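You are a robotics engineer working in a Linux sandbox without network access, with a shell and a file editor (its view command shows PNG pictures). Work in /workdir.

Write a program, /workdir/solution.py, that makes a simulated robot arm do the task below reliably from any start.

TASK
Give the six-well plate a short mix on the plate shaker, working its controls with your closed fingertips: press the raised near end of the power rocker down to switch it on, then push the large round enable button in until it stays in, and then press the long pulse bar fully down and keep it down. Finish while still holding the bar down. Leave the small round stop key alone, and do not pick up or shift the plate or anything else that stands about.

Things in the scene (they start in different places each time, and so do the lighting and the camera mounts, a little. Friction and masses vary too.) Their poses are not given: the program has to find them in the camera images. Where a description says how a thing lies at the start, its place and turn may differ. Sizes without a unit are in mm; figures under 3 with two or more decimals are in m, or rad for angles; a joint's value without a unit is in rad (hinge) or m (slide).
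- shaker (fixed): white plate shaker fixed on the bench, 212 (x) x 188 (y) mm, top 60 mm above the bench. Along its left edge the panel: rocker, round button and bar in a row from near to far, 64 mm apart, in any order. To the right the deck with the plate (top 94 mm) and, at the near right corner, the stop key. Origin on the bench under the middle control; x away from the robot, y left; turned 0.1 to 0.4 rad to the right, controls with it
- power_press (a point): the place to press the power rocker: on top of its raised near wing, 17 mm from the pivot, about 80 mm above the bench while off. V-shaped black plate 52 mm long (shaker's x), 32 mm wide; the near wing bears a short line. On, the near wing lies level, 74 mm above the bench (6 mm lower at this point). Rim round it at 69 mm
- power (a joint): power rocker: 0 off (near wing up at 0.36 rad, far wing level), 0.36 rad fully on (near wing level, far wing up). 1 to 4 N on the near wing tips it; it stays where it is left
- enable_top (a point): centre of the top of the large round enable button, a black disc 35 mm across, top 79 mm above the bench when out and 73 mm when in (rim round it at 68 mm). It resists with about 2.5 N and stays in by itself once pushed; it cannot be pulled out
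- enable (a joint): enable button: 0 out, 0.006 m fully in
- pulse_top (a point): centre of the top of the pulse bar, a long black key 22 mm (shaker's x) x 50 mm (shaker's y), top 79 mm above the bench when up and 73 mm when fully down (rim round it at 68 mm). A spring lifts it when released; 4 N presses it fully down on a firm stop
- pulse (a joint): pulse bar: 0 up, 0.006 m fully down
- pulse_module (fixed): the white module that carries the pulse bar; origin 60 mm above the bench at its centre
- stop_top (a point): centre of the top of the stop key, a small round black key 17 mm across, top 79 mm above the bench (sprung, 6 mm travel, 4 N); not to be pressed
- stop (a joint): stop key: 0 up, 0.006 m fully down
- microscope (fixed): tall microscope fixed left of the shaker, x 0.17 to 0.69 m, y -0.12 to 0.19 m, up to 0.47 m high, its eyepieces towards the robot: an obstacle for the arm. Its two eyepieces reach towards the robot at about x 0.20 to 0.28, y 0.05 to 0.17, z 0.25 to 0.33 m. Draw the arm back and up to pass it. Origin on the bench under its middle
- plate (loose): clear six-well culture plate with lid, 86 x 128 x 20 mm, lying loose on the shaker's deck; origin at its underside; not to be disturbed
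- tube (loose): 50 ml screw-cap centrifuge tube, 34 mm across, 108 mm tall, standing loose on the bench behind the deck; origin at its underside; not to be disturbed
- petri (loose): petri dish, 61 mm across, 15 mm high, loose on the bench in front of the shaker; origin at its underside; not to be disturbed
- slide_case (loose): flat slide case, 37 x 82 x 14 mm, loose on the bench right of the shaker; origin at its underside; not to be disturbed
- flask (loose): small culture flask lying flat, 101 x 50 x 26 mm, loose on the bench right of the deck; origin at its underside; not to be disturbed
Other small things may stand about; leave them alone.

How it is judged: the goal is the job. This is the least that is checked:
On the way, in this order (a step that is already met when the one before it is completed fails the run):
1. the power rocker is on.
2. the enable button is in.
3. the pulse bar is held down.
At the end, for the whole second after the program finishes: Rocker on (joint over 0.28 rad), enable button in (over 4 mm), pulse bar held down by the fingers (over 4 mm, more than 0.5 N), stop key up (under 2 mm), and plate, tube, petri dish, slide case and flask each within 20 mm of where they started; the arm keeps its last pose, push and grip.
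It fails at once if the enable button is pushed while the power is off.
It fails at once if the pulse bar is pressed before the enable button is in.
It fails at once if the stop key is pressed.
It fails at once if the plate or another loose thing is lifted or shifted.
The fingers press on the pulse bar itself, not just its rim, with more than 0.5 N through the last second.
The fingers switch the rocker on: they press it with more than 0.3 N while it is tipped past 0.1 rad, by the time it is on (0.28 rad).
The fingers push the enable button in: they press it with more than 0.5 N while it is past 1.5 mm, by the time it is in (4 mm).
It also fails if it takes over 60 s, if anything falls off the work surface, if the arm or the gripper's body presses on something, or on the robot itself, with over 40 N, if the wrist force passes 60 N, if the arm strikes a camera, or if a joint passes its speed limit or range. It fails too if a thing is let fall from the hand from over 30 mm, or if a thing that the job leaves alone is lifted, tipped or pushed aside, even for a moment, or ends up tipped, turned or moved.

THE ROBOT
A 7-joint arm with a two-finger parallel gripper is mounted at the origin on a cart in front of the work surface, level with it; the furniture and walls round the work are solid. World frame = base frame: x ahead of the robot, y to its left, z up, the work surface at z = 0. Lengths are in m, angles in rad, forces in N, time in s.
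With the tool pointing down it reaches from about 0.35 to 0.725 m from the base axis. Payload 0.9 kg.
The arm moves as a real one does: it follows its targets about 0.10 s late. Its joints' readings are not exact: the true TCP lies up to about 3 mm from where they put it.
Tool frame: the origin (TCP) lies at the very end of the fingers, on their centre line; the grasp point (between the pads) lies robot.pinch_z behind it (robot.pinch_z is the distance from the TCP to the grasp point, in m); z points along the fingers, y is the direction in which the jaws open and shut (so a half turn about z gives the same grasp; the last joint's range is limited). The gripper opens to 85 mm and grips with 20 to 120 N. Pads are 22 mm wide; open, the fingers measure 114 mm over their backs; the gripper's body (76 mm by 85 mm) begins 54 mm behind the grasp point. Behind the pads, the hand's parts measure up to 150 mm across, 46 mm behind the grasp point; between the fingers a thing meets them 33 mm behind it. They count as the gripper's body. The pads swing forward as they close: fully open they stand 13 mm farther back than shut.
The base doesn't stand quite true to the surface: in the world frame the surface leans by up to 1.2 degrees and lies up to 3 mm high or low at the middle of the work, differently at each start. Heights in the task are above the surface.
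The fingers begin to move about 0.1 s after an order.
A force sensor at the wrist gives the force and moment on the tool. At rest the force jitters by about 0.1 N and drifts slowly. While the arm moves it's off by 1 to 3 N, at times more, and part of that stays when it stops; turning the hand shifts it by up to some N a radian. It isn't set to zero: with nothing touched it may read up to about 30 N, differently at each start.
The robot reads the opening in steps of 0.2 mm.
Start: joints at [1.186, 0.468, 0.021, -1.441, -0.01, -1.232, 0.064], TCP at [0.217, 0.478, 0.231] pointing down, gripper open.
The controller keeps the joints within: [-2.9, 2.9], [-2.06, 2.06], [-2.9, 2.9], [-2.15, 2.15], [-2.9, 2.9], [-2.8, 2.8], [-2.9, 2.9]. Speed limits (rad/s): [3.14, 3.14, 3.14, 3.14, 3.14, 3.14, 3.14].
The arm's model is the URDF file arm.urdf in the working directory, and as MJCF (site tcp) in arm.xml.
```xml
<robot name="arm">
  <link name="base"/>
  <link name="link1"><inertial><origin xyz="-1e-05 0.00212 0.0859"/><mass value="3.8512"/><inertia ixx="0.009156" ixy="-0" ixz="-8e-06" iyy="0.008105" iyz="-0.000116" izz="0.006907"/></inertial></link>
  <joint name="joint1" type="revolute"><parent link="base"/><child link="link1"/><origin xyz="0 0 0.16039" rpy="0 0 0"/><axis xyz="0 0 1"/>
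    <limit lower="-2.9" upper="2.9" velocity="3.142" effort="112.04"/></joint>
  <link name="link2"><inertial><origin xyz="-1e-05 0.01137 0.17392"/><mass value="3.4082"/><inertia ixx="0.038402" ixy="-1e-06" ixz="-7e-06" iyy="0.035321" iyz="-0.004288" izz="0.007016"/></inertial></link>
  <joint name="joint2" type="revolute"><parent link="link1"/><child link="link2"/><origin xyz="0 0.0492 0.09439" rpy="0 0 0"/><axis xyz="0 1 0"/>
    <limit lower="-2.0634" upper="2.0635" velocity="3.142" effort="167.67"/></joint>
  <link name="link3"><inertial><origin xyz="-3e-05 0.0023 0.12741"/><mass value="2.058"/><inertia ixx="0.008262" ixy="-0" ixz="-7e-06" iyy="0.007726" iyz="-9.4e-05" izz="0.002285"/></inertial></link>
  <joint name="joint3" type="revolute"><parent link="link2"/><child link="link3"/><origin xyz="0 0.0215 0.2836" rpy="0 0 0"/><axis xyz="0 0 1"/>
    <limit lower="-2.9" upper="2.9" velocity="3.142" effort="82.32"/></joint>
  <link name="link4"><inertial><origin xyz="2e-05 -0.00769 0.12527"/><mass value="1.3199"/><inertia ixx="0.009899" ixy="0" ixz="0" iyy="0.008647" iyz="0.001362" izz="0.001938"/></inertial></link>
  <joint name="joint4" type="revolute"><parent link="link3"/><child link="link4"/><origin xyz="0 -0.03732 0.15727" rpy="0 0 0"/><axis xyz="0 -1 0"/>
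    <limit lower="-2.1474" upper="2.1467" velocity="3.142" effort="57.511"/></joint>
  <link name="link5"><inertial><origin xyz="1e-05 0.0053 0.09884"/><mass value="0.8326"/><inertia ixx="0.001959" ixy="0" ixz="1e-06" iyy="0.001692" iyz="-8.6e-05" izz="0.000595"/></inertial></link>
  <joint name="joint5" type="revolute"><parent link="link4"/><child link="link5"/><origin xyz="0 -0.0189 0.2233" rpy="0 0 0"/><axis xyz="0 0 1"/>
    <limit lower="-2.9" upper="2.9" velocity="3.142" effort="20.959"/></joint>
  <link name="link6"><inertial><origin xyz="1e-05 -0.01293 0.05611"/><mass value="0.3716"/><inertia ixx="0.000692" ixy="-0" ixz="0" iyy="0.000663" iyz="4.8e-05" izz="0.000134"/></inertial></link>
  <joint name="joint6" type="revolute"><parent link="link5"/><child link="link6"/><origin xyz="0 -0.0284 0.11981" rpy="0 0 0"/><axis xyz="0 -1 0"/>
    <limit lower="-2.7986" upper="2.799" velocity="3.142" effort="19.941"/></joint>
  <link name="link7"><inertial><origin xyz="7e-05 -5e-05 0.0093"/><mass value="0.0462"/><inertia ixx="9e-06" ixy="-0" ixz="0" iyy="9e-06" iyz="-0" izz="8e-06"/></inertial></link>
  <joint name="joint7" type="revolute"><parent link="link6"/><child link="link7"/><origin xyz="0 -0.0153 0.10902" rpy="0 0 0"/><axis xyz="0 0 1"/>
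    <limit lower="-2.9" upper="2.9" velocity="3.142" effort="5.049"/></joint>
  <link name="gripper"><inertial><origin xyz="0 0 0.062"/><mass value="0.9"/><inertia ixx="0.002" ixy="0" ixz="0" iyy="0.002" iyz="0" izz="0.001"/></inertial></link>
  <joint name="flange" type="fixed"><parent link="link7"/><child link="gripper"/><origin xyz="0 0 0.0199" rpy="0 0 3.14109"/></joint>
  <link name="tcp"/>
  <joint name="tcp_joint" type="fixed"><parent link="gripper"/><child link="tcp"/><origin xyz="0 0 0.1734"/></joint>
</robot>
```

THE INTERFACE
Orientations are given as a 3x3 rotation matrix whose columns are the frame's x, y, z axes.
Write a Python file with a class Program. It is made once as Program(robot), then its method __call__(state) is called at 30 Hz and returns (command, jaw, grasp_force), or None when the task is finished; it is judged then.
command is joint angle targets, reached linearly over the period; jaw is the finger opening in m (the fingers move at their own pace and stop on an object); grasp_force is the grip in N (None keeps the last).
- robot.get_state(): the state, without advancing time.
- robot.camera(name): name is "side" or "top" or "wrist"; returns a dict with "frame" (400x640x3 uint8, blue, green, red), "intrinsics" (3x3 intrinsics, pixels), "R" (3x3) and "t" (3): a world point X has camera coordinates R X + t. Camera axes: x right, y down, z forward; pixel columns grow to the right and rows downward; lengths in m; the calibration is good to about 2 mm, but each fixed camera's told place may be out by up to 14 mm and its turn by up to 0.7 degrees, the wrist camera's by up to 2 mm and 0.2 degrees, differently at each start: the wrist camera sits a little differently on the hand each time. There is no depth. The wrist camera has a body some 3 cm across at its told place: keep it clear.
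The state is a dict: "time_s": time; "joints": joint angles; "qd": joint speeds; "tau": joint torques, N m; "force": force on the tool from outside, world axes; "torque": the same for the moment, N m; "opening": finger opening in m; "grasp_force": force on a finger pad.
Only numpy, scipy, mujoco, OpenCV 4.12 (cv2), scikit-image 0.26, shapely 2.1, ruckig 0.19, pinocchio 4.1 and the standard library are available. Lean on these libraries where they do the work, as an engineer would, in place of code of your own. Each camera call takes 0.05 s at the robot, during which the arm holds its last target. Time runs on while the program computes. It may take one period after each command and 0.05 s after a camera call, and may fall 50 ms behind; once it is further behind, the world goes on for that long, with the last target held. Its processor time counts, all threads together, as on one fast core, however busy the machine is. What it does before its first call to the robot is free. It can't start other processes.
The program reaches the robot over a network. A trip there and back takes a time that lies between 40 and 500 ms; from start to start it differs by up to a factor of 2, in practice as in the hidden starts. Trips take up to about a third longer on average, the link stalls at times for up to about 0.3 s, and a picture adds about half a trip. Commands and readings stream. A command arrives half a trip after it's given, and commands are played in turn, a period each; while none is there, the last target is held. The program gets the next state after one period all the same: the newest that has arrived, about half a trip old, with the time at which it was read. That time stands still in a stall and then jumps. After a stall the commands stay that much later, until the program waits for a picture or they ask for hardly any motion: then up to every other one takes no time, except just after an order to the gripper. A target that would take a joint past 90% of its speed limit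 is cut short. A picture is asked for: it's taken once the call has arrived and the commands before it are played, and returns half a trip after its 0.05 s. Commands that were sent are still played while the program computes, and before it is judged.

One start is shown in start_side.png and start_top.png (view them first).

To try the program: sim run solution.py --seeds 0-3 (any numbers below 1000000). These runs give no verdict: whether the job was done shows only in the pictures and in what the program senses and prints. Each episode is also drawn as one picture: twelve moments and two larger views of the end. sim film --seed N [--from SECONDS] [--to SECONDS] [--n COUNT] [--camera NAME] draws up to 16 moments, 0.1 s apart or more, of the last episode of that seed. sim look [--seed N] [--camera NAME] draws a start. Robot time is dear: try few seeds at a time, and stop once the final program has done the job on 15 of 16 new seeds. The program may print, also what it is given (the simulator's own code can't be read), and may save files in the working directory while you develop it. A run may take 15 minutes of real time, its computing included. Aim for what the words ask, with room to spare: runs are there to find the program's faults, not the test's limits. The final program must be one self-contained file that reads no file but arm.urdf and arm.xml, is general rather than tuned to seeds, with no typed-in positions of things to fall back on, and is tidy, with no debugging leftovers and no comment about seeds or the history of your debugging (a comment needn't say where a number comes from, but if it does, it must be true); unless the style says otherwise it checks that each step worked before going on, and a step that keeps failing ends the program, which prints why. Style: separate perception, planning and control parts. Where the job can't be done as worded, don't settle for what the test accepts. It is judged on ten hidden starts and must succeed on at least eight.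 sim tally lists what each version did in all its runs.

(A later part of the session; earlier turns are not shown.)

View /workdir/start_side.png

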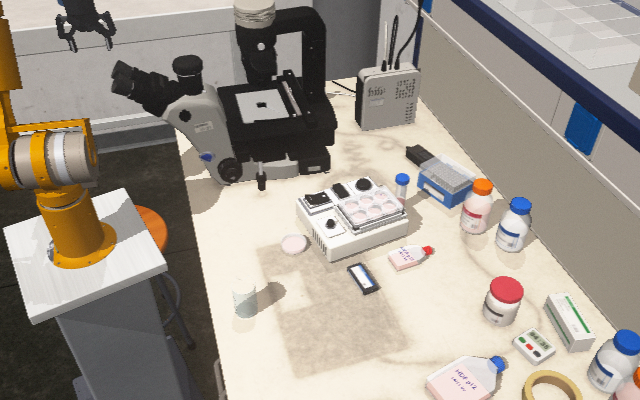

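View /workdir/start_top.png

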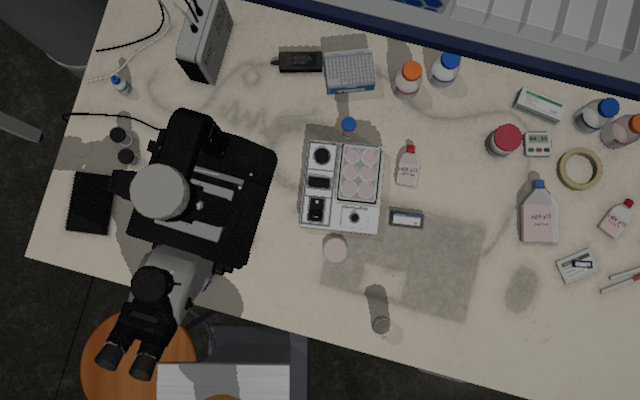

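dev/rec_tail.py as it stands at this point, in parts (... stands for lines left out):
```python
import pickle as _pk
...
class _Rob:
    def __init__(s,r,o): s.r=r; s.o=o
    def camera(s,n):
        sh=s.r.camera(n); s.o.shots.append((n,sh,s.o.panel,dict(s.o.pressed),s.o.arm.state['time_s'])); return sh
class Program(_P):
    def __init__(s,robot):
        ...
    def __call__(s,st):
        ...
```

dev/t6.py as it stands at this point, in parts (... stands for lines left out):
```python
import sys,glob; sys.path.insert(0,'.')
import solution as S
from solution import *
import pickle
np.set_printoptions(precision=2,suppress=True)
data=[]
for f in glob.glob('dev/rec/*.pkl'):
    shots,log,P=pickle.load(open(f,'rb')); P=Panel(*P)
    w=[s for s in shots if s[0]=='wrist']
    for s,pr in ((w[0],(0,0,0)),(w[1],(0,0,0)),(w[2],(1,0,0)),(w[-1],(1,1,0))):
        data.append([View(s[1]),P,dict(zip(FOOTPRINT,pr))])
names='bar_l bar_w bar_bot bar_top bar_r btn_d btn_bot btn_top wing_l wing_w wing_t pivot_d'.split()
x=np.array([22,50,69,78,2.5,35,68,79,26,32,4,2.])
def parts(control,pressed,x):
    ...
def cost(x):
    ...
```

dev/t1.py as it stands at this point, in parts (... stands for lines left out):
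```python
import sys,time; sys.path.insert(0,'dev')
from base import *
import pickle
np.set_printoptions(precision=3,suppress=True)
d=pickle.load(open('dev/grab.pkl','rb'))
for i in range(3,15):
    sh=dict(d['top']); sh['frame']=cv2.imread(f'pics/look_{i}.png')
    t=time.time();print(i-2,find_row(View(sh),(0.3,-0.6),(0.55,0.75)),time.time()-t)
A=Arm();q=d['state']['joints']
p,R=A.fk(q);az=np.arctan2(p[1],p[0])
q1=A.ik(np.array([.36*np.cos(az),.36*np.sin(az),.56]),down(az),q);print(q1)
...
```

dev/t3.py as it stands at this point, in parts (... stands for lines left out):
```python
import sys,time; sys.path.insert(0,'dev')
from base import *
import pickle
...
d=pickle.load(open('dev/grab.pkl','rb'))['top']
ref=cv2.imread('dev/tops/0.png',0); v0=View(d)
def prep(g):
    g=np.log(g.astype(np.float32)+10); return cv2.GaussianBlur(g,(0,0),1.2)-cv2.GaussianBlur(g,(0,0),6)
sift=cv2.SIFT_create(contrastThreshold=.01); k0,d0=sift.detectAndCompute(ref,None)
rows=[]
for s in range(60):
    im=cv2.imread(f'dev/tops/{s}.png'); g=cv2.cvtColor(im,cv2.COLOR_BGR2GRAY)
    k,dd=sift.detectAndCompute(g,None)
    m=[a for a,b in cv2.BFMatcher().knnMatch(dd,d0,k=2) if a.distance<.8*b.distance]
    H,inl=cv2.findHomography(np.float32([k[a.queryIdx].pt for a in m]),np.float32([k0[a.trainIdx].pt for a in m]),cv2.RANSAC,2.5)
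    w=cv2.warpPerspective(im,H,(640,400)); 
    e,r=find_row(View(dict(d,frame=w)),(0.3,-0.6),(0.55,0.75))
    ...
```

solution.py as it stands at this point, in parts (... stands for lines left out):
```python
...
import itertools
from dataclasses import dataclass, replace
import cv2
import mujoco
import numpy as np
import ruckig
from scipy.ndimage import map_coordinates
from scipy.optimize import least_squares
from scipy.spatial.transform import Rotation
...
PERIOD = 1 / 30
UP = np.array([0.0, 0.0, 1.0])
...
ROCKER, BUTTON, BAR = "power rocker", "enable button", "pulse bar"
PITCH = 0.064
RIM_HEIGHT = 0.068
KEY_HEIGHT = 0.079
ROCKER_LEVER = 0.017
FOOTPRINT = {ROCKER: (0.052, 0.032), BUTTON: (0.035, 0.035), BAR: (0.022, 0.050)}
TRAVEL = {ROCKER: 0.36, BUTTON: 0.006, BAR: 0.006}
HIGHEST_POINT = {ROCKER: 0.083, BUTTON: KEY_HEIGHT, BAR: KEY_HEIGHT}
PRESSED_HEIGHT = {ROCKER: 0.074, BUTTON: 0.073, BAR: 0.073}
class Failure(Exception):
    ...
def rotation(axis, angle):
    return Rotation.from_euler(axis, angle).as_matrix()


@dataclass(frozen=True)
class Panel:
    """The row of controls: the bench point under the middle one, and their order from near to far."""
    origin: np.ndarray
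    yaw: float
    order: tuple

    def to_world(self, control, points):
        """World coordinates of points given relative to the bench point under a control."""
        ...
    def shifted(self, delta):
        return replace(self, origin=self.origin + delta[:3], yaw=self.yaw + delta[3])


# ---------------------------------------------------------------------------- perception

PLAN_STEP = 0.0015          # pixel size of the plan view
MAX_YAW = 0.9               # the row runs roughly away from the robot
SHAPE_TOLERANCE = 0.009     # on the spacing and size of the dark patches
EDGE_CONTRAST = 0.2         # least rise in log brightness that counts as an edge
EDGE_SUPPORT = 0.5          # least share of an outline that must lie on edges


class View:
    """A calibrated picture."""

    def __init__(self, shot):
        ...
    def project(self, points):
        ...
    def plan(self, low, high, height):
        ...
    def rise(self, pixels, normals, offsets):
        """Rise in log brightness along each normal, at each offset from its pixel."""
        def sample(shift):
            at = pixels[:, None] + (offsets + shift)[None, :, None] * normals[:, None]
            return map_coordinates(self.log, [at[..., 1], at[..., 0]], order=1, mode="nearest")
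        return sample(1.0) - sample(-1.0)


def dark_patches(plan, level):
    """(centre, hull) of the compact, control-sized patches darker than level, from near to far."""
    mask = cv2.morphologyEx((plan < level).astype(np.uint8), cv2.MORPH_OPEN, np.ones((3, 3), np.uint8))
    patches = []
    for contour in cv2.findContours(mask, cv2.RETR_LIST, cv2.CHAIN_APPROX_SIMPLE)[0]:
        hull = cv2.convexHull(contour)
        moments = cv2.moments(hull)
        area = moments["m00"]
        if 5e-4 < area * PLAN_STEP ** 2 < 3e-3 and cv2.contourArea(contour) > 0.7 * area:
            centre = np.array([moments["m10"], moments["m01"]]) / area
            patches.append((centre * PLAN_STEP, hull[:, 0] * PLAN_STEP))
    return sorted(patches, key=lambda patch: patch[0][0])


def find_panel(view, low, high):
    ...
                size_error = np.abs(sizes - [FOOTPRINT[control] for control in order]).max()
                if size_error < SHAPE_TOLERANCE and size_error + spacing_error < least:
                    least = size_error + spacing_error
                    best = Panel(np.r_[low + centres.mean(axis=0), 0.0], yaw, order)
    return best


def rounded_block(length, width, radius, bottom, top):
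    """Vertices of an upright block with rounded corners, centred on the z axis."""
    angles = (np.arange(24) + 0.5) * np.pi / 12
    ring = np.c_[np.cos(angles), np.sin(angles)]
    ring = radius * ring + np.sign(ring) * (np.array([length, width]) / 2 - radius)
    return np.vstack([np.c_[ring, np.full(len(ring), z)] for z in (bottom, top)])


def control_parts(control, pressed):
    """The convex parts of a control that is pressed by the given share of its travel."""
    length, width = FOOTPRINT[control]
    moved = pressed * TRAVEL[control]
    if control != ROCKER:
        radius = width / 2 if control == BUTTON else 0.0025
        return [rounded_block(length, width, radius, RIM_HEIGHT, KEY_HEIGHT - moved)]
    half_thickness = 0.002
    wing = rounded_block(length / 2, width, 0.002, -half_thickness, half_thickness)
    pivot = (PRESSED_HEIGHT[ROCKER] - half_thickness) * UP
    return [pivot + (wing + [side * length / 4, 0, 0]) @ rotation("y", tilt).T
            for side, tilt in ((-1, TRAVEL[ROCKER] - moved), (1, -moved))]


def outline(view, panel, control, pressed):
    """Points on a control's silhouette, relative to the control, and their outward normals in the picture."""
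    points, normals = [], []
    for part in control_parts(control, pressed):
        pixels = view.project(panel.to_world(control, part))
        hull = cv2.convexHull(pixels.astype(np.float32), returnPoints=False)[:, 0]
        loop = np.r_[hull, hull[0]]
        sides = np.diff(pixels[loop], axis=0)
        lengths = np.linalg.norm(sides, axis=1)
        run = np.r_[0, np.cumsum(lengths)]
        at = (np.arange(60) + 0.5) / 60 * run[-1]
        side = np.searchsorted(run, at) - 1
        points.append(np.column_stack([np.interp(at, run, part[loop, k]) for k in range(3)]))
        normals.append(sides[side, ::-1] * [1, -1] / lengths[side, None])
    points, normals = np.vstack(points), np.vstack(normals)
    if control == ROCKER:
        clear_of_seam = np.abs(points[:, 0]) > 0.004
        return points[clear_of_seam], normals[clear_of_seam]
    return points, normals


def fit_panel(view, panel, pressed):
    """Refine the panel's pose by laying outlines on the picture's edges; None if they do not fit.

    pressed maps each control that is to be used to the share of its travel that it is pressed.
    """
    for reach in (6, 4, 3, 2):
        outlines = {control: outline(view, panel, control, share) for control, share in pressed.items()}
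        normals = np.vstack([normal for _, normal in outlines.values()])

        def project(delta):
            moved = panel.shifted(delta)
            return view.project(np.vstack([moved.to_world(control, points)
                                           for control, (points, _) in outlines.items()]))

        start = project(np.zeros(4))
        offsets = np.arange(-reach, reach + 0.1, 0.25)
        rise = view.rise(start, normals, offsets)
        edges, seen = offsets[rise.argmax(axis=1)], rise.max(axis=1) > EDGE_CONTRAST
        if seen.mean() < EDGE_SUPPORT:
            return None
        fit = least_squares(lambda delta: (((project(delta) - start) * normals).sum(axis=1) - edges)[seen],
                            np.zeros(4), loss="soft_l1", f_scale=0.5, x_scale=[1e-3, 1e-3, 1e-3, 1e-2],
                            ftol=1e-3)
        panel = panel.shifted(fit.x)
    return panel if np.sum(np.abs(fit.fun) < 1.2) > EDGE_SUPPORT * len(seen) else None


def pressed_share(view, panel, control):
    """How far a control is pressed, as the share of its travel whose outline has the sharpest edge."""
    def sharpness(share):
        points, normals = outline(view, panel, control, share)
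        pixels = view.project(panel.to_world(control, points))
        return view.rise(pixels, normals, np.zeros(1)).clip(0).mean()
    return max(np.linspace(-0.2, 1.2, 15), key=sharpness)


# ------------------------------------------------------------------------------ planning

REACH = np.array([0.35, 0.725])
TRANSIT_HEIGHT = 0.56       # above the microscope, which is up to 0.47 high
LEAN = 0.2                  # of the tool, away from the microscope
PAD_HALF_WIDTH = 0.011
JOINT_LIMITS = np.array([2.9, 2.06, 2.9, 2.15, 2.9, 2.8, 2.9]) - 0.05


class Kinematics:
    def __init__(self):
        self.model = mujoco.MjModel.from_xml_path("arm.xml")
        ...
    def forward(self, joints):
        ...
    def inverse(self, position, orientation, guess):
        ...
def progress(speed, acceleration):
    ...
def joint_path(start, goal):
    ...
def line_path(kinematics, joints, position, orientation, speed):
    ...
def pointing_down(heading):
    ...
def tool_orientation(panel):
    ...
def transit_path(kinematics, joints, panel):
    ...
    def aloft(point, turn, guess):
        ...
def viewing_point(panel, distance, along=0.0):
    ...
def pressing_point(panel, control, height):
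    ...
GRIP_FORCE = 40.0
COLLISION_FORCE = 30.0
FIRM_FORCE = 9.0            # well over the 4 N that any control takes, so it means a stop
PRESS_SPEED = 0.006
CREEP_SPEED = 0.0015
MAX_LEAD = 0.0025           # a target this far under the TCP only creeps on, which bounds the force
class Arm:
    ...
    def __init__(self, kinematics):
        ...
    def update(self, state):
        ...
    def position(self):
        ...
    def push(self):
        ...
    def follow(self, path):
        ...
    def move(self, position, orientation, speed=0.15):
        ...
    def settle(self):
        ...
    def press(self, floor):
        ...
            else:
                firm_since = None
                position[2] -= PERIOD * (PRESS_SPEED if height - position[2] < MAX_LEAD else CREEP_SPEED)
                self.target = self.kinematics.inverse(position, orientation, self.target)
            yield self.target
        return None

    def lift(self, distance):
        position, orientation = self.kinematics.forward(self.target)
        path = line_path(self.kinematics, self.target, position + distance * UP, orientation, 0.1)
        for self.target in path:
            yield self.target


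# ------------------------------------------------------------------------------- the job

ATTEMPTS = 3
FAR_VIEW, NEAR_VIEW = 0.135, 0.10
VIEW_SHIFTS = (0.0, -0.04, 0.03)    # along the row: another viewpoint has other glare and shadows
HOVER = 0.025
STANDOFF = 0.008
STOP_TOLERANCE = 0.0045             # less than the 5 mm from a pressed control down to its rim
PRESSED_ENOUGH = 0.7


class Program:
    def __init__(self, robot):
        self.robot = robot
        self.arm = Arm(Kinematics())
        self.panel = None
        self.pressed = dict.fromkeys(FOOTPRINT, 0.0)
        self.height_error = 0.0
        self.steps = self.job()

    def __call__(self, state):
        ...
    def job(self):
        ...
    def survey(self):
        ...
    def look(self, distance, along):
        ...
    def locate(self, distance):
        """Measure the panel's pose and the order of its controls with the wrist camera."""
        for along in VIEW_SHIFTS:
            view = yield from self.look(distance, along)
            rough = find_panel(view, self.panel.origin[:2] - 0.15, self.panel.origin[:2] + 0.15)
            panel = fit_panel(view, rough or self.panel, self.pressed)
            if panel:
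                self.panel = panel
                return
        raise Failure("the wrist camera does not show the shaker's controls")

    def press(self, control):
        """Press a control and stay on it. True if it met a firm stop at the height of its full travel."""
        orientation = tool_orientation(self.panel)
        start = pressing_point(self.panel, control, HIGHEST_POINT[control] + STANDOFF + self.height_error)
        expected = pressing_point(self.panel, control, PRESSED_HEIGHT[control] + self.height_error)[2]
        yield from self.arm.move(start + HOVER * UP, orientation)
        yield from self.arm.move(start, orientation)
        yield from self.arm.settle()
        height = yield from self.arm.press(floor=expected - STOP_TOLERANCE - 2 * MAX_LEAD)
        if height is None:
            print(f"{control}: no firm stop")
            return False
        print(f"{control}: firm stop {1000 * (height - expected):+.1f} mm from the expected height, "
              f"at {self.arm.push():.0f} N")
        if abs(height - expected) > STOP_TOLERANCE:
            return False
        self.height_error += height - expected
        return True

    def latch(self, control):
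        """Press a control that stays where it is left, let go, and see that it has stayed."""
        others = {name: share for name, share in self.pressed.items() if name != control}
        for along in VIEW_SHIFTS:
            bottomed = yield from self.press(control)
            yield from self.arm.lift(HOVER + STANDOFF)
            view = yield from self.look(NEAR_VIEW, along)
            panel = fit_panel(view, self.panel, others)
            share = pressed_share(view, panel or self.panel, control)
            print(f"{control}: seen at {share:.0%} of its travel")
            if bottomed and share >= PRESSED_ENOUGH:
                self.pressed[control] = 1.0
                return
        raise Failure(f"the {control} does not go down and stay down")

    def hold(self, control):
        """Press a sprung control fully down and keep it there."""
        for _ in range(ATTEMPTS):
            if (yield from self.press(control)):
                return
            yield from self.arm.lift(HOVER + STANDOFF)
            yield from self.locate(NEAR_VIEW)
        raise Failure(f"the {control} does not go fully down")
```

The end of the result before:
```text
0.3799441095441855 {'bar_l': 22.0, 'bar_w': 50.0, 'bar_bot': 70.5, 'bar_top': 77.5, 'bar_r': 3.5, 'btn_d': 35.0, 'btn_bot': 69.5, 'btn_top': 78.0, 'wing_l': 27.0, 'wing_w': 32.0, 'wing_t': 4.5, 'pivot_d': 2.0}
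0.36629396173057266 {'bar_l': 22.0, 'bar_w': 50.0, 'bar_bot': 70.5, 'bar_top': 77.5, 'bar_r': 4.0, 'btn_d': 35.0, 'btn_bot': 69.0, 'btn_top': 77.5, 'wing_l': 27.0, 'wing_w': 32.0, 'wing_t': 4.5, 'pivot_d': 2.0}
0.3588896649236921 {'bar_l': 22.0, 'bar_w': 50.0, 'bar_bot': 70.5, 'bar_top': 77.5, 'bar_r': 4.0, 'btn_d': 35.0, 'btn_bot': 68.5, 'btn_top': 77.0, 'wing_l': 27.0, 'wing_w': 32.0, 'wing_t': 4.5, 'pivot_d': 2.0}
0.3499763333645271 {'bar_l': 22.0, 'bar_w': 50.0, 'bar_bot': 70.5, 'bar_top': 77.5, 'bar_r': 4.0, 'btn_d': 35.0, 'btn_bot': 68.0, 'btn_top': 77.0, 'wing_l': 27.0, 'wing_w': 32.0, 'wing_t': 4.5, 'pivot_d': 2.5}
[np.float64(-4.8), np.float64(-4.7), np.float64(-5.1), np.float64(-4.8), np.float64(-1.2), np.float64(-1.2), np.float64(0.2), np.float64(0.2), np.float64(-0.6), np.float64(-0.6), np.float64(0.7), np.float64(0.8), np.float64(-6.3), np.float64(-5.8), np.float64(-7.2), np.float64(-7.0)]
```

```bash
cd /workdir; python - <<'E'
s=open('solution.py').read()
a=s.index('def control_parts'); b=s.index('def outline')
s=s[:a]+'''def control_parts(control, pressed):
    """The convex parts of a control that is pressed by the given share of its travel.

    Bevels, corner radii and the wings' size are measured from wrist pictures.
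    """
    length, width = FOOTPRINT[control]
    moved = pressed * TRAVEL[control]
    shoulder = KEY_HEIGHT - 0.0015
    if control == BUTTON:
        return [rounded_block(length, width, width / 2, RIM_HEIGHT, shoulder - moved)]
    if control == BAR:
        return [rounded_block(length, width, 0.004, RIM_HEIGHT + 0.0025 - moved, shoulder - moved)]
    wing_length, half_thickness = 0.027, 0.00225
    wing = rounded_block(wing_length, width, 0.002, -half_thickness, half_thickness)
    pivot = (PRESSED_HEIGHT[ROCKER] - half_thickness) * UP
    return [pivot + (wing + [side * wing_length / 2, 0, 0]) @ rotation("y", tilt).T
            for side, tilt in ((-1, TRAVEL[ROCKER] - moved), (1, -moved))]


'''+s[b:]
a=s.index('def fit_panel'); b=s.index('    for reach in')
s=s[:a]+'''def fit_panel(view, panel):
    """Refine the panel's pose by laying outlines on the picture's edges; None if they do not fit."""
'''+s[b:]
s=s.replace('''        outlines = {control: outline(view, panel, control, share) for control, share in pressed.items()}
''','''        outlines = {control: outline(view, panel, control, float(control in panel.latched))
                    for control in panel.order}
''')
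a=s.index('def pressed_share'); b=s.index('# ------------------------------------------------------------------------------ planning')
s=s[:a]+'''def pressed_share(view, panel, control):
    """How far a control is pressed: the share of its travel whose outline lies on the sharpest edges.

    The outline may slide a few pixels, so that its shape decides and not the panel's pose.
    """
    slides = np.array(list(itertools.product(np.arange(-3, 3.1, 0.5), repeat=2)))

    def sharpness(share):
        points, normals = outline(view, panel, control, share)
        pixels = view.project(panel.to_world(control, points)) + slides[:, None]
        rise = view.rise(pixels.reshape(-1, 2), np.tile(normals, (len(slides), 1)), np.zeros(1))
        return rise.clip(0).reshape(len(slides), -1).mean(axis=1).max()
    return max(np.arange(11) / 10, key=sharpness)


'''+s[b:]
s=s.replace('''    order: tuple

''','''    order: tuple
    latched: tuple = ()

''')
s=s.replace('''        self.pressed = dict.fromkeys(FOOTPRINT, 0.0)
''','')
s=s.replace('''            panel = fit_panel(view, rough or self.panel, self.pressed)
''','''            panel = fit_panel(view, replace(rough or self.panel, latched=self.panel.latched))
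''')
s=s.replace('''        others = {name: share for name, share in self.pressed.items() if name != control}
''','')
s=s.replace('''            panel = fit_panel(view, self.panel, others)
            share = pressed_share(view, panel or self.panel, control)
''','''            share = pressed_share(view, self.panel, control)
''')
s=s.replace("self.pressed[control] = 1.0","self.panel = replace(self.panel, latched=self.panel.latched + (control,))")
open('solution.py','w').write(s)
r=open('dev/rec_tail.py').read().replace('dict(s.o.pressed)','None'); open('dev/rec_tail.py','w').write(r)
E
cat > dev/t7.py <<'E'
import sys,glob,time; sys.path.insert(0,'.')
from solution import *
import pickle
np.set_printoptions(precision=1,suppress=True)
K=Kinematics()
for f in sorted(glob.glob('dev/rec/*.pkl')):
    shots,log,P0=pickle.load(open(f,'rb')); P0=Panel(*P0)
    w=[View(s[1]) for s in shots if s[0]=='wrist']
    T=find_panel(View(shots[0][1]),np.array([.2,-.725]),np.array([.825,.725]))
    rs=[find_panel(v,T.origin[:2]-.15,T.origin[:2]+.15) for v in w[:2]]
    ps=[fit_panel(v,r) for v,r in zip(w,rs)]; P=ps[1]
    t=time.time();sh=[[float(pressed_share(v,P,c)) for v in w] for c in (ROCKER,BUTTON)];t=(time.time()-t)/2/len(w)
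    end=K.forward(log[-1][0]['joints'])[0]-pressing_point(P,BAR,.073)
    # wrong order must be rejected
    wrong=[fit_panel(w[1],replace(P,order=o)) is not None for o in itertools.permutations(P.order) if o!=P.order]
    print(f[8:13],'top',1e3*(T.origin-P.origin)[:2],'far',1e3*(ps[0].origin-P.origin),'z %.1f'%(1e3*P.origin[2]),'end',1e3*end,sh,T.order==P.order,sum(wrong),'%.2f'%t)
E
python dev/t7.py
```

```text
16517 top [10.  13.2] far [ 0.4  0.3 -0.6] z -5.8 end [0.3 0.1 2.1] [[0.1, 0.1, 1.0, 1.0], [0.2, 0.1, 0.1, 1.0]] True 1 0.01
20113 top [-13.6   7.4] far [ 0.2  0.2 -0.1] z -1.4 end [0.3 0.3 0.5] [[0.1, 0.1, 1.0, 0.9], [0.3, 0.2, 0.2, 1.0]] True 0 0.01
40262 top [-5.  19.4] far [ 0.2  0.1 -0. ] z -0.7 end [0.4 0.4 1.8] [[0.1, 0.1, 1.0, 1.0, 1.0], [0.3, 0.1, 0.1, 0.1, 0.9]] True 0 0.01
46158 top [ -9.1 -12.3] far [ 0.2  0.  -0.1] z -4.8 end [ 0.5  0.9 -0.2] [[0.0, 0.0, 0.9, 0.9], [0.2, 0.2, 0.2, 1.0]] True 0 0.01
```

```bash
cd /workdir; python - <<'E'
s=open('solution.py').read()
s=s.replace('''    return panel if np.sum(np.abs(fit.fun) < 1.2) > EDGE_SUPPORT * len(seen) else None
''','''    on_edge = seen.copy()
    on_edge[seen] = np.abs(fit.fun) < 1.2
    ends = np.cumsum([len(points) for points, _ in outlines.values()])
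    return panel if min(part.mean() for part in np.split(on_edge, ends[:-1])) > EDGE_SUPPORT else None
''')
s=s.replace('''        path = line_path(self.kinematics, self.target, position + distance * UP, orientation, 0.1)
        for self.target in path:
            yield self.target
''','''        for target in line_path(self.kinematics, self.target, position + distance * UP, orientation, 0.1):
            self.target = target
            yield target
''')
s=s.replace('''    def lift(self, distance):
''','''    def lift(self, distance):
        """Go straight up, off whatever the fingers are pressing."""
''')
a=s.index('    def press(self, control)')
s=s[:a]+'''    def press(self, control):
        """Press a control and stay on it. Returns how far above the expected height it stopped, or None."""
        orientation = tool_orientation(self.panel)
        start = pressing_point(self.panel, control, HIGHEST_POINT[control] + STANDOFF + self.height_error)
        expected = pressing_point(self.panel, control, PRESSED_HEIGHT[control] + self.height_error)[2]
        yield from self.arm.move(start + HOVER * UP, orientation)
        yield from self.arm.move(start, orientation)
        yield from self.arm.settle()
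        height = yield from self.arm.press(floor=expected - OVERTRAVEL)
        if height is None:
            print(f"{control}: no firm stop")
            return None
        print(f"{control}: firm stop {1000 * (height - expected):+.1f} mm from the expected height, "
              f"at {self.arm.push():.0f} N")
        return height - expected

    def latch(self, control):
        """Press a control that stays where it is left, let go, and see that it has stayed."""
        for along in VIEW_SHIFTS:
            error = yield from self.press(control)
            yield from self.arm.lift(HOVER + STANDOFF)
            view = yield from self.look(NEAR_VIEW, along)
            share = pressed_share(view, self.panel, control)
            print(f"{control}: seen at {share:.0%} of its travel")
            if error is not None and share >= PRESSED_ENOUGH:
                self.height_error += error
                self.panel = replace(self.panel, latched=self.panel.latched + (control,))
                return
        raise Failure(f"the {control} does not go down and stay down")

    def hold(self, control):
        """Keep a sprung control on its stop, which the earlier presses have shown the height of."""
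        for _ in range(ATTEMPTS):
            error = yield from self.press(control)
            if error is not None and abs(error) < STOP_TOLERANCE:
                return
            yield from self.arm.lift(HOVER + STANDOFF)
            yield from self.locate(NEAR_VIEW)
        raise Failure(f"the {control} does not go fully down")
'''
s=s.replace('''STOP_TOLERANCE = 0.0045 ''','''OVERTRAVEL = 0.011                  # how far under a control's expected stop to search for it
STOP_TOLERANCE = 0.004  ''')
open('solution.py','w').write(s)
E
python dev/t7.py && sim run solution.py --seeds 100-107
```

```text
16517 top [10.  13.2] far [ 0.4  0.3 -0.6] z -5.8 end [0.3 0.1 2.1] [[0.1, 0.1, 1.0, 1.0], [0.2, 0.1, 0.1, 1.0]] True 0 0.01
20113 top [-13.6   7.4] far [ 0.2  0.2 -0.1] z -1.4 end [0.3 0.3 0.5] [[0.1, 0.1, 1.0, 0.9], [0.3, 0.2, 0.2, 1.0]] True 0 0.01
40262 top [-5.  19.4] far [ 0.2  0.1 -0. ] z -0.7 end [0.4 0.4 1.8] [[0.1, 0.1, 1.0, 1.0, 1.0], [0.3, 0.1, 0.1, 0.1, 0.9]] True 0 0.01
46158 top [ -9.1 -12.3] far [ 0.2  0.  -0.1] z -4.8 end [ 0.5  0.9 -0.2] [[0.0, 0.0, 0.9, 0.9], [0.2, 0.2, 0.2, 1.0]] True 0 0.01
seed 100: ran (30.03 s)
  peaks (forces smoothed over 0.04 s; joint_speed as a share of its limit): {'wrist_N': 14.52, 'joint_speed': 0.32}
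  printed:
    power rocker: firm stop +0.1 mm from the expected height, at 14 N
    power rocker: seen at 100% of its travel
    enable button: firm stop +0.6 mm from the expected height, at 14 N
    enable button: seen at 80% of its travel
    pulse bar: firm stop -1.6 mm from the expected height, at 14 N
    Done: power on, enable button in, holding the pulse bar down.
seed 101: ran (29.67 s)
  peaks (forces smoothed over 0.04 s; joint_speed as a share of its limit): {'wrist_N': 14.87, 'joint_speed': 0.32}
  printed:
    power rocker: firm stop +1.4 mm from the expected height, at 12 N
    power rocker: seen at 90% of its travel
    enable button: firm stop -0.8 mm from the expected height, at 14 N
    enable button: seen at 100% of its travel
    pulse bar: firm stop -1.3 mm from the expected height, at 14 N
    Done: power on, enable button in, holding the pulse bar down.
seed 102: ran (28.73 s)
  peaks (forces smoothed over 0.04 s; joint_speed as a share of its limit): {'wrist_N': 18.99, 'joint_speed': 0.32}
  printed:
    power rocker: firm stop +2.9 mm from the expected height, at 18 N
    power rocker: seen at 100% of its travel
    enable button: firm stop -0.3 mm from the expected height, at 13 N
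    enable button: seen at 90% of its travel
    pulse bar: firm stop +0.7 mm from the expected height, at 13 N
    Done: power on, enable button in, holding the pulse bar down.
seed 103: ran (30.49 s)
  peaks (forces smoothed over 0.04 s; joint_speed as a share of its limit): {'wrist_N': 16.07, 'joint_speed': 0.32}
  printed:
    power rocker: firm stop -0.9 mm from the expected height, at 15 N
    power rocker: seen at 100% of its travel
    enable button: firm stop +0.6 mm from the expected height, at 15 N
    enable button: seen at 90% of its travel
    pulse bar: firm stop +0.4 mm from the expected height, at 13 N
    Done: power on, enable button in, holding the pulse bar down.
seed 104: ran (29.35 s)
  peaks (forces smoothed over 0.04 s; joint_speed as a share of its limit): {'wrist_N': 15.9, 'joint_speed': 0.32}
  printed:
    power rocker: firm stop -0.8 mm from the expected height, at 13 N
    power rocker: seen at 90% of its travel
    enable button: firm stop -1.0 mm from the expected height, at 13 N
    enable button: seen at 90% of its travel
    pulse bar: firm stop +1.6 mm from the expected height, at 15 N
    Done: power on, enable button in, holding the pulse bar down.
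seed 105: ran (29.71 s)
  peaks (forces smoothed over 0.04 s; joint_speed as a share of its limit): {'wrist_N': 17.45, 'joint_speed': 0.32}
  printed:
    power rocker: firm stop +1.1 mm from the expected height, at 15 N
    power rocker: seen at 90% of its travel
    enable button: firm stop +1.2 mm from the expected height, at 17 N
    enable button: seen at 100% of its travel
    pulse bar: firm stop -0.7 mm from the expected height, at 14 N
    Done: power on, enable button in, holding the pulse bar down.
seed 106: ran (40.08 s)
  peaks (forces smoothed over 0.04 s; joint_speed as a share of its limit): {'wrist_N': 15.49, 'joint_speed': 0.32}
  printed:
    power rocker: firm stop -1.1 mm from the expected height, at 14 N
    power rocker: seen at 100% of its travel
    enable button: firm stop +0.6 mm from the expected height, at 13 N
    enable button: seen at 40% of its travel
    enable button: firm stop +0.7 mm from the expected height, at 12 N
    enable button: seen at 60% of its travel
    enable button: firm stop +0.7 mm from the expected height, at 11 N
    enable button: seen at 30% of its travel
    Stopped: the enable button does not go down and stay down.
seed 107: ran (29.92 s)
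  peaks (forces smoothed over 0.04 s; joint_speed as a share of its limit): {'wrist_N': 14.37, 'joint_speed': 0.32}
  printed:
    power rocker: firm stop +1.6 mm from the expected height, at 14 N
    power rocker: seen at 100% of its travel
    enable button: firm stop -0.4 mm from the expected height, at 14 N
    enable button: seen at 100% of its travel
    pulse bar: firm stop -0.5 mm from the expected height, at 12 N
    Done: power on, enable button in, holding the pulse bar down.
seed 100 drawn, picture: /workdir/pics/film_14_100.png
seed 101 drawn, picture: /workdir/pics/film_14_101.png
seed 102 drawn, picture: /workdir/pics/film_14_102.png
seed 103 drawn, picture: /workdir/pics/film_14_103.png
seed 104 drawn, picture: /workdir/pics/film_14_104.png
seed 105 drawn, picture: /workdir/pics/film_14_105.png
seed 106 drawn, picture: /workdir/pics/film_14_106.png
seed 107 drawn, picture: /workdir/pics/film_14_107.png
8 run
```

```bash
cd /workdir; cat solution.py dev/rec_tail.py > dev/recd.py; sim run dev/recd.py --seeds 106,100; cat > dev/t8.py <<'E'
import sys,glob; sys.path.insert(0,'.')
from solution import *
import pickle,os
ims=[]
for f in sorted(glob.glob('dev/rec/*.pkl'),key=os.path.getmtime)[-2:]:
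    shots,log,P=pickle.load(open(f,'rb')); P=Panel(*P)
    for i,s in enumerate(shots[2:]):
        v=View(s[1]); u=v.project(P.to_world(BUTTON,np.array([[0,0,.073]])))[0].astype(int)
        im=cv2.resize((255*(s[1]['frame']/255.)**.7).astype(np.uint8),None,fx=5,fy=5,interpolation=cv2.INTER_NEAREST)
        for w in v.project(P.to_world(BUTTON,outline(v,P,BUTTON,float(i>=2))[0])): cv2.circle(im,tuple(((w+.5)*5).astype(int)),1,(0,0,255),-1)
        ims.append(im[5*(u[1]-45):5*(u[1]+45),5*(u[0]-45):5*(u[0]+45)])
while len(ims)%4: ims.append(ims[0]*0)
cv2.imwrite('dev/m.png',np.vstack([np.hstack(ims[i:i+4]) for i in range(0,len(ims),4)]))
E
python dev/t8.py
```

View /workdir/dev/m.png

```text
seed 106: ran (40.08 s)
  peaks (forces smoothed over 0.04 s; joint_speed as a share of its limit): {'wrist_N': 15.49, 'joint_speed': 0.32}
  printed:
    power rocker: firm stop -1.1 mm from the expected height, at 14 N
    power rocker: seen at 100% of its travel
    enable button: firm stop +0.6 mm from the expected height, at 13 N
    enable button: seen at 40% of its travel
    enable button: firm stop +0.7 mm from the expected height, at 12 N
    enable button: seen at 60% of its travel
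    enable button: firm stop +0.7 mm from the expected height, at 11 N
    enable button: seen at 30% of its travel
    Stopped: the enable button does not go down and stay down.
    dev/rec/06114.pkl (array([ 0.59896732, -0.24806405, -0.00089749]), np.float64(-0.28314621894848063), ('pulse bar', 'power rocker', 'enable button'))
seed 100: ran (30.03 s)
  peaks (forces smoothed over 0.04 s; joint_speed as a share of its limit): {'wrist_N': 14.52, 'joint_speed': 0.32}
  printed:
    power rocker: firm stop +0.1 mm from the expected height, at 14 N
    power rocker: seen at 100% of its travel
    enable button: firm stop +0.6 mm from the expected height, at 14 N
    enable button: seen at 80% of its travel
    pulse bar: firm stop -1.6 mm from the expected height, at 14 N
    Done: power on, enable button in, holding the pulse bar down.
    dev/rec/44304.pkl (array([ 0.56939148, -0.23273059, -0.00291891]), np.float64(-0.33155801201425267), ('enable button', 'power rocker', 'pulse bar'))
seed 100 drawn, picture: /workdir/pics/film_16_100.png
seed 106 drawn, picture: /workdir/pics/film_16_106.png
2 run
```

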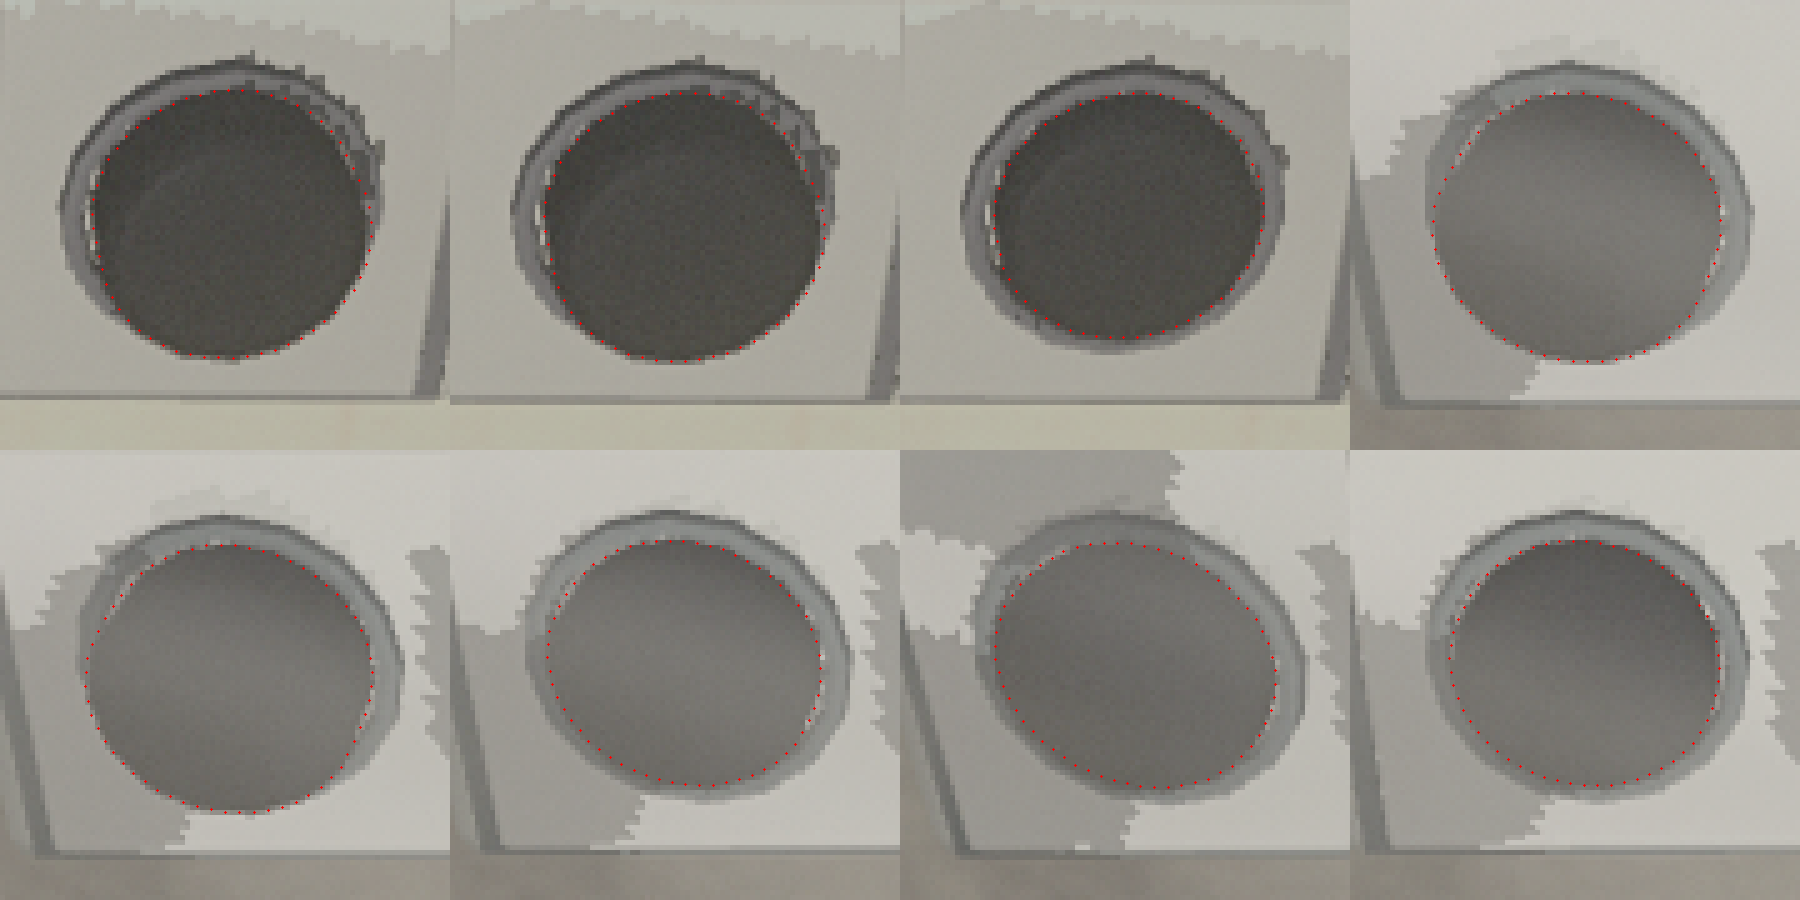

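```bash
cd /workdir; cat > dev/t9.py <<'E'
import sys,glob; sys.path.insert(0,'.')
from solution import *
import pickle
np.set_printoptions(precision=2,suppress=True,linewidth=160)
shots,log,P=pickle.load(open('dev/rec/06114.pkl','rb')); P=Panel(*P)
cv2.imwrite('dev/m.png',np.vstack([np.hstack([s[1]['frame'] for s in shots[i:i+3]]) for i in (1,4)]))
off=np.arange(-2,2.1,.25)
for i,s in enumerate(shots[1:]):
    v=View(s[1]); r=find_panel(v,P.origin[:2]-.15,P.origin[:2]+.15); lat=(ROCKER,BUTTON)[:max(0,i-1)]
    p=fit_panel(v,replace(r or P,latched=lat))
    o=[]
    for c in P.order:
        pts,n=outline(v,P,c,float(c in lat)); o.append(np.percentile(v.rise(v.project(P.to_world(c,pts)),n,off).max(1),[10,30,50]))
    print(r and 1e3*(r.origin-P.origin),p and 1e3*(p.origin-P.origin),*o)
K=Kinematics()
for f in sorted(glob.glob('dev/rec/*.pkl')):
    shots,log,P=pickle.load(open(f,'rb'))
    z=np.array([K.forward(l[0]['joints'])[0][2] for l in log]); F=np.array([l[0]['force']-l[2] for l in log])
    firm=F[:,2]>9; st=np.flatnonzero(firm[1:]&~firm[:-1])
    print(f,'max free force %.1f'%np.linalg.norm(F[z>P[0][2]+.095],axis=1).max())
    for k in st:
        h=z[k-100:k]-z[k]; p=F[k-100:k,2]; last=np.flatnonzero(h>.016); h,p=(h[last[-1]:],p[last[-1]:]) if len(last) else (h,p)
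        print('   ',np.array([np.median(p[(h>a)&(h<a+.0025)]) if ((h>a)&(h<a+.0025)).any() else np.nan for a in (.0115,.009,.0065,.004,.0015)]))
E
python dev/t9.py
```

View /workdir/dev/m.png

```text
[ 0.8 -0.5  0.9] [ 0.22  0.1  -0.11] [0.44 0.49 0.51] [0.24 0.42 0.52] [0.21 0.32 0.36]
[ 0.37 -0.5   0.9 ] [ 0.    0.   -0.01] [0.47 0.53 0.57] [0.21 0.42 0.49] [0.18 0.27 0.34]
[ 0.78 -0.47  0.9 ] [ 0.3  -0.13  0.23] [0.45 0.53 0.55] [0.32 0.45 0.48] [0.2  0.28 0.34]
[ 0.52 -0.87  0.9 ] None [0.44 0.53 0.55] [0.3  0.44 0.48] [0.13 0.22 0.25]
[-0.15 -1.    0.9 ] None [0.3  0.37 0.42] [0.11 0.33 0.4 ] [0.14 0.2  0.23]
[ 0.86 -0.99  0.9 ] None [0.53 0.59 0.64] [0.25 0.47 0.5 ] [0.12 0.19 0.31]
dev/rec/06114.pkl max free force 5.1
    [0.14 0.21 1.61 1.87 1.79]
    [ 0.22 -0.01  0.19  2.07  2.55]
    [ 0.   -0.23 -0.42 -0.33 -0.02]
    [0.12 0.46 0.49 0.27 0.39]
dev/rec/16517.pkl max free force 3.8
    [0.15 0.02 1.44 1.57 1.7 ]
    [0.21 0.15 0.17 2.16 2.21]
    [ 0.04 -0.2   0.04  1.64  2.55]
dev/rec/20113.pkl max free force 3.5
    [0.16 0.26 1.05 2.02 1.49]
    [ 0.38  0.17 -0.2   2.23  2.21]
    [-0.09 -0.27 -0.32  1.04  2.23]
dev/rec/40262.pkl max free force 3.0
    [-0.02  0.09  0.44  1.89  1.85]
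    [ 0.21  0.41 -0.02 -0.1   0.03]
    [-0.1  -0.2  -0.43  1.88  1.87]
    [-0.51 -0.06 -0.1   1.15  2.42]
dev/rec/44304.pkl max free force 4.3
    [0.34 0.41 1.83 1.59 1.7 ]
    [0.25 0.2  0.19 2.3  2.16]
    [-0.12 -0.15 -0.19  1.49  2.77]
dev/rec/46158.pkl max free force 3.2
    [-0.21 -0.14  1.59  1.59  1.33]
    [0.05 0.02 0.05 2.28 2.  ]
    [0.15 0.22 0.23 1.36 2.52]
```

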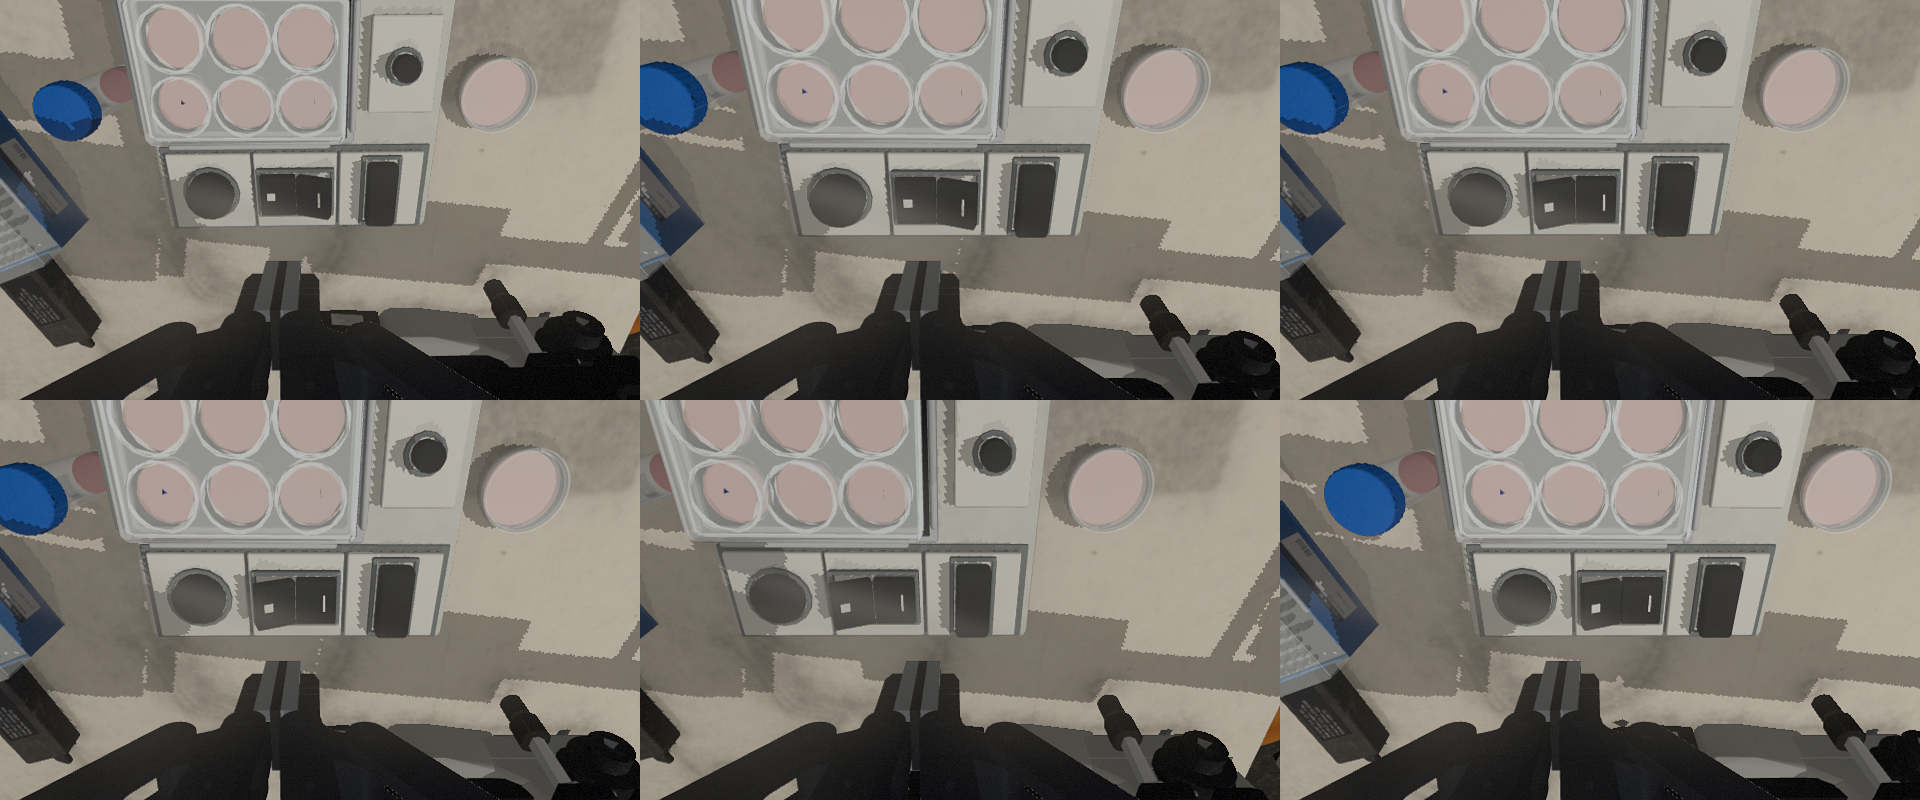

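```bash
cd /workdir; python - <<'E'
s=open('solution.py').read()
a=s.index('def dark_patches'); b=s.index('def rounded_block')
s=s[:a]+'''def dark_patches(plan):
    """(centre, hull) of the compact, control-sized dark patches, at every level of brightness in turn."""
    for level in np.geomspace(0.15, 0.95, 18) * np.percentile(plan, 85):
        mask = cv2.morphologyEx((plan < level).astype(np.uint8), cv2.MORPH_OPEN, np.ones((3, 3), np.uint8))
        for contour in cv2.findContours(mask, cv2.RETR_LIST, cv2.CHAIN_APPROX_SIMPLE)[0]:
            hull = cv2.convexHull(contour)
            moments = cv2.moments(hull)
            area = moments["m00"]
            if 5e-4 < area * PLAN_STEP ** 2 < 3e-3 and cv2.contourArea(contour) > 0.7 * area:
                centre = np.array([moments["m10"], moments["m01"]]) / area
                yield centre * PLAN_STEP, hull[:, 0] * PLAN_STEP


def likely_patches(patches, control):
    """The patches of about a control's size, with only the best one kept at each place."""
    def size_error(patch):
        sides = cv2.minAreaRect(patch[1].astype(np.float32))[1]
        return np.abs(np.sort(sides) - np.sort(FOOTPRINT[control])).max()

    kept = []
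    for patch in sorted(patches, key=size_error):
        if size_error(patch) < SHAPE_TOLERANCE and all(np.linalg.norm(patch[0] - c) > 0.005 for c, _ in kept):
            kept.append(patch)
    return kept


def find_panel(view, low, high):
    """The row of three dark patches between low and high that best matches the controls, or None."""
    plan = cv2.medianBlur(view.plan(low, high, (RIM_HEIGHT + KEY_HEIGHT) / 2), 3)
    patches = list(dark_patches(plan))
    candidates = [[(control, *patch) for patch in likely_patches(patches, control)] for control in FOOTPRINT]
    slots = np.array([[-PITCH, 0], [0, 0], [PITCH, 0]])
    best, least = None, np.inf
    for row in itertools.product(*candidates):
        order, centres, hulls = zip(*sorted(row, key=lambda candidate: candidate[1][0]))
        middle, along = np.mean(centres, axis=0), centres[2] - centres[0]
        yaw = np.arctan2(along[1], along[0])
        if abs(yaw) > MAX_YAW or abs(np.linalg.norm(along) - 2 * PITCH) > 2 * SHAPE_TOLERANCE:
            continue
        axes = rotation("z", yaw)[:2, :2]
        errors = np.abs([*((centres - middle) @ axes - slots),
                         *(np.ptp(hull @ axes, axis=0) - FOOTPRINT[control]
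                           for control, hull in zip(order, hulls))])
        if errors.max() < SHAPE_TOLERANCE and errors.mean() < least:
            best, least = Panel(np.r_[low + middle, 0.0], yaw, order), errors.mean()
    return best


'''+s[b:]
s=s.replace('SHAPE_TOLERANCE = 0.009 ','SHAPE_TOLERANCE = 0.012 ')
s=s.replace('EDGE_CONTRAST = 0.2 ','EDGE_CONTRAST = 0.1 ')
s=s.replace('EDGE_SUPPORT = 0.5          # least share of an outline','EDGE_SUPPORT = 0.5          # least share of each outline')
open('solution.py','w').write(s)
E
mkdir -p dev/sides; cat > dev/t10.py <<'E'
import sys,glob,time; sys.path.insert(0,'.')
from solution import *
import pickle
rng=np.random.default_rng(0)
def smudge(fr,u,scale,al):
    y,x=np.mgrid[:400,:640]; a=rng.uniform(0,np.pi); u=u+rng.normal(0,10*scale,2)
    p=(x-u[0])*np.cos(a)+(y-u[1])*np.sin(a); q=-(x-u[0])*np.sin(a)+(y-u[1])*np.cos(a)
    w=al*np.exp(-.5*((p/rng.uniform(40,120))**2+(q/rng.uniform(15,50))**2))[...,None]
    return (fr*(1-w)+w*np.percentile(fr,92)*1.05+w*rng.normal(0,2,fr.shape)).clip(0,255).astype(np.uint8)
d=pickle.load(open('dev/grab.pkl','rb')); LO,HI=np.array([.2,-.725]),np.array([.825,.725])
n=np.zeros(5,int)
for s in range(60):
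    fr=cv2.imread(f'dev/tops/{s}.png'); v=View(dict(d['top'],frame=fr)); t=time.time(); p=find_panel(v,LO,HI); t=time.time()-t
    if p is None: print('miss',s); continue
    for k in range(3):
        q=find_panel(View(dict(d['top'],frame=smudge(fr,v.project(p.to_world(p.order[k],.075*UP[None]))[0],1,.55))),LO,HI)
        n+=[1,q is None,q is not None and np.linalg.norm(q.origin-p.origin)>.008,q is not None and q.order!=p.order,0]
print('top smudged: n, none, far, order',n,t)
print('side seed0',find_panel(View(d['side']),LO,HI))
for s in range(1,13):
    import os,subprocess
    if not os.path.exists(f'dev/sides/{s}.png'): os.rename(subprocess.check_output(f'sim look --seed {s} --camera side',shell=True,text=True).split()[-1],f'dev/sides/{s}.png')
    p=find_panel(View(dict(d['side'],frame=cv2.imread(f'dev/sides/{s}.png'))),LO,HI); print(s,p and (p.origin.round(2),round(p.yaw,2),''.join(o.split()[1][:2] for o in p.order)),end=' | ')
print()
for f in sorted(glob.glob('dev/rec/*.pkl')):
    shots,log,P=pickle.load(open(f,'rb')); P=Panel(*P); sh=shots[1][1]; v=View(sh); P=fit_panel(v,P)
    wrong=sum(fit_panel(v,replace(P,order=o)) is not None for o in itertools.permutations(P.order) if o!=P.order)
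    r=[]
    for k in range(24):
        w=View(dict(sh,frame=smudge(sh['frame'],v.project(P.to_world(P.order[k%3],.075*UP[None]))[0],1,.55)))
        a=find_panel(w,P.origin[:2]-.15,P.origin[:2]+.15); b=a and fit_panel(w,a)
        r.append((a is None,b is None,a is not None and a.order!=P.order,np.abs(b.origin-P.origin).max() if b else 0))
    r=np.array(r); print(f,'wrong orders',wrong,'norough,nofit,order',r[:,:3].sum(0),'maxerr %.1f'%(1e3*r[:,3].max()))
E
python dev/t10.py
```

```text
top smudged: n, none, far, order [180   0   0   0   0] 0.04233837127685547
side seed0 Panel(origin=array([ 0.55106023, -0.24515989,  0.        ]), yaw=np.float64(-0.41512339682620825), order=('enable button', 'power rocker', 'pulse bar'), latched=())
1 (array([ 0.59, -0.23,  0.  ]), np.float64(-0.1), 'robabu') | 2 (array([ 0.54, -0.25,  0.  ]), np.float64(-0.34), 'barobu') | 3 (array([ 0.55, -0.24,  0.  ]), np.float64(-0.19), 'baburo') | 4 (array([ 0.57, -0.21,  0.  ]), np.float64(-0.43), 'robabu') | 5 (array([ 0.55, -0.31,  0.  ]), np.float64(-0.36), 'buroba') | 6 (array([ 0.61, -0.23,  0.  ]), np.float64(-0.35), 'barobu') | 7 (array([ 0.56, -0.19,  0.  ]), np.float64(-0.33), 'baburo') | 8 (array([ 0.52, -0.21,  0.  ]), np.float64(-0.14), 'barobu') | 9 (array([ 0.58, -0.24,  0.  ]), np.float64(-0.28), 'robuba') | 10 (array([ 0.58, -0.28,  0.  ]), np.float64(-0.49), 'barobu') | 11 (array([ 0.51, -0.28,  0.  ]), np.float64(-0.41), 'bubaro') | 12 (array([ 0.51, -0.28,  0.  ]), np.float64(-0.45), 'robabu') | 
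dev/rec/06114.pkl wrong orders 0 norough,nofit,order [5. 5. 0.] maxerr 1.7
dev/rec/16517.pkl wrong orders 0 norough,nofit,order [3. 3. 0.] maxerr 0.3
dev/rec/20113.pkl wrong orders 0 norough,nofit,order [5. 6. 1.] maxerr 0.3
dev/rec/40262.pkl wrong orders 0 norough,nofit,order [5. 5. 0.] maxerr 0.4
dev/rec/44304.pkl wrong orders 0 norough,nofit,order [ 8. 10.  0.] maxerr 0.9
dev/rec/46158.pkl wrong orders 0 norough,nofit,order [2. 2. 0.] maxerr 0.7
```

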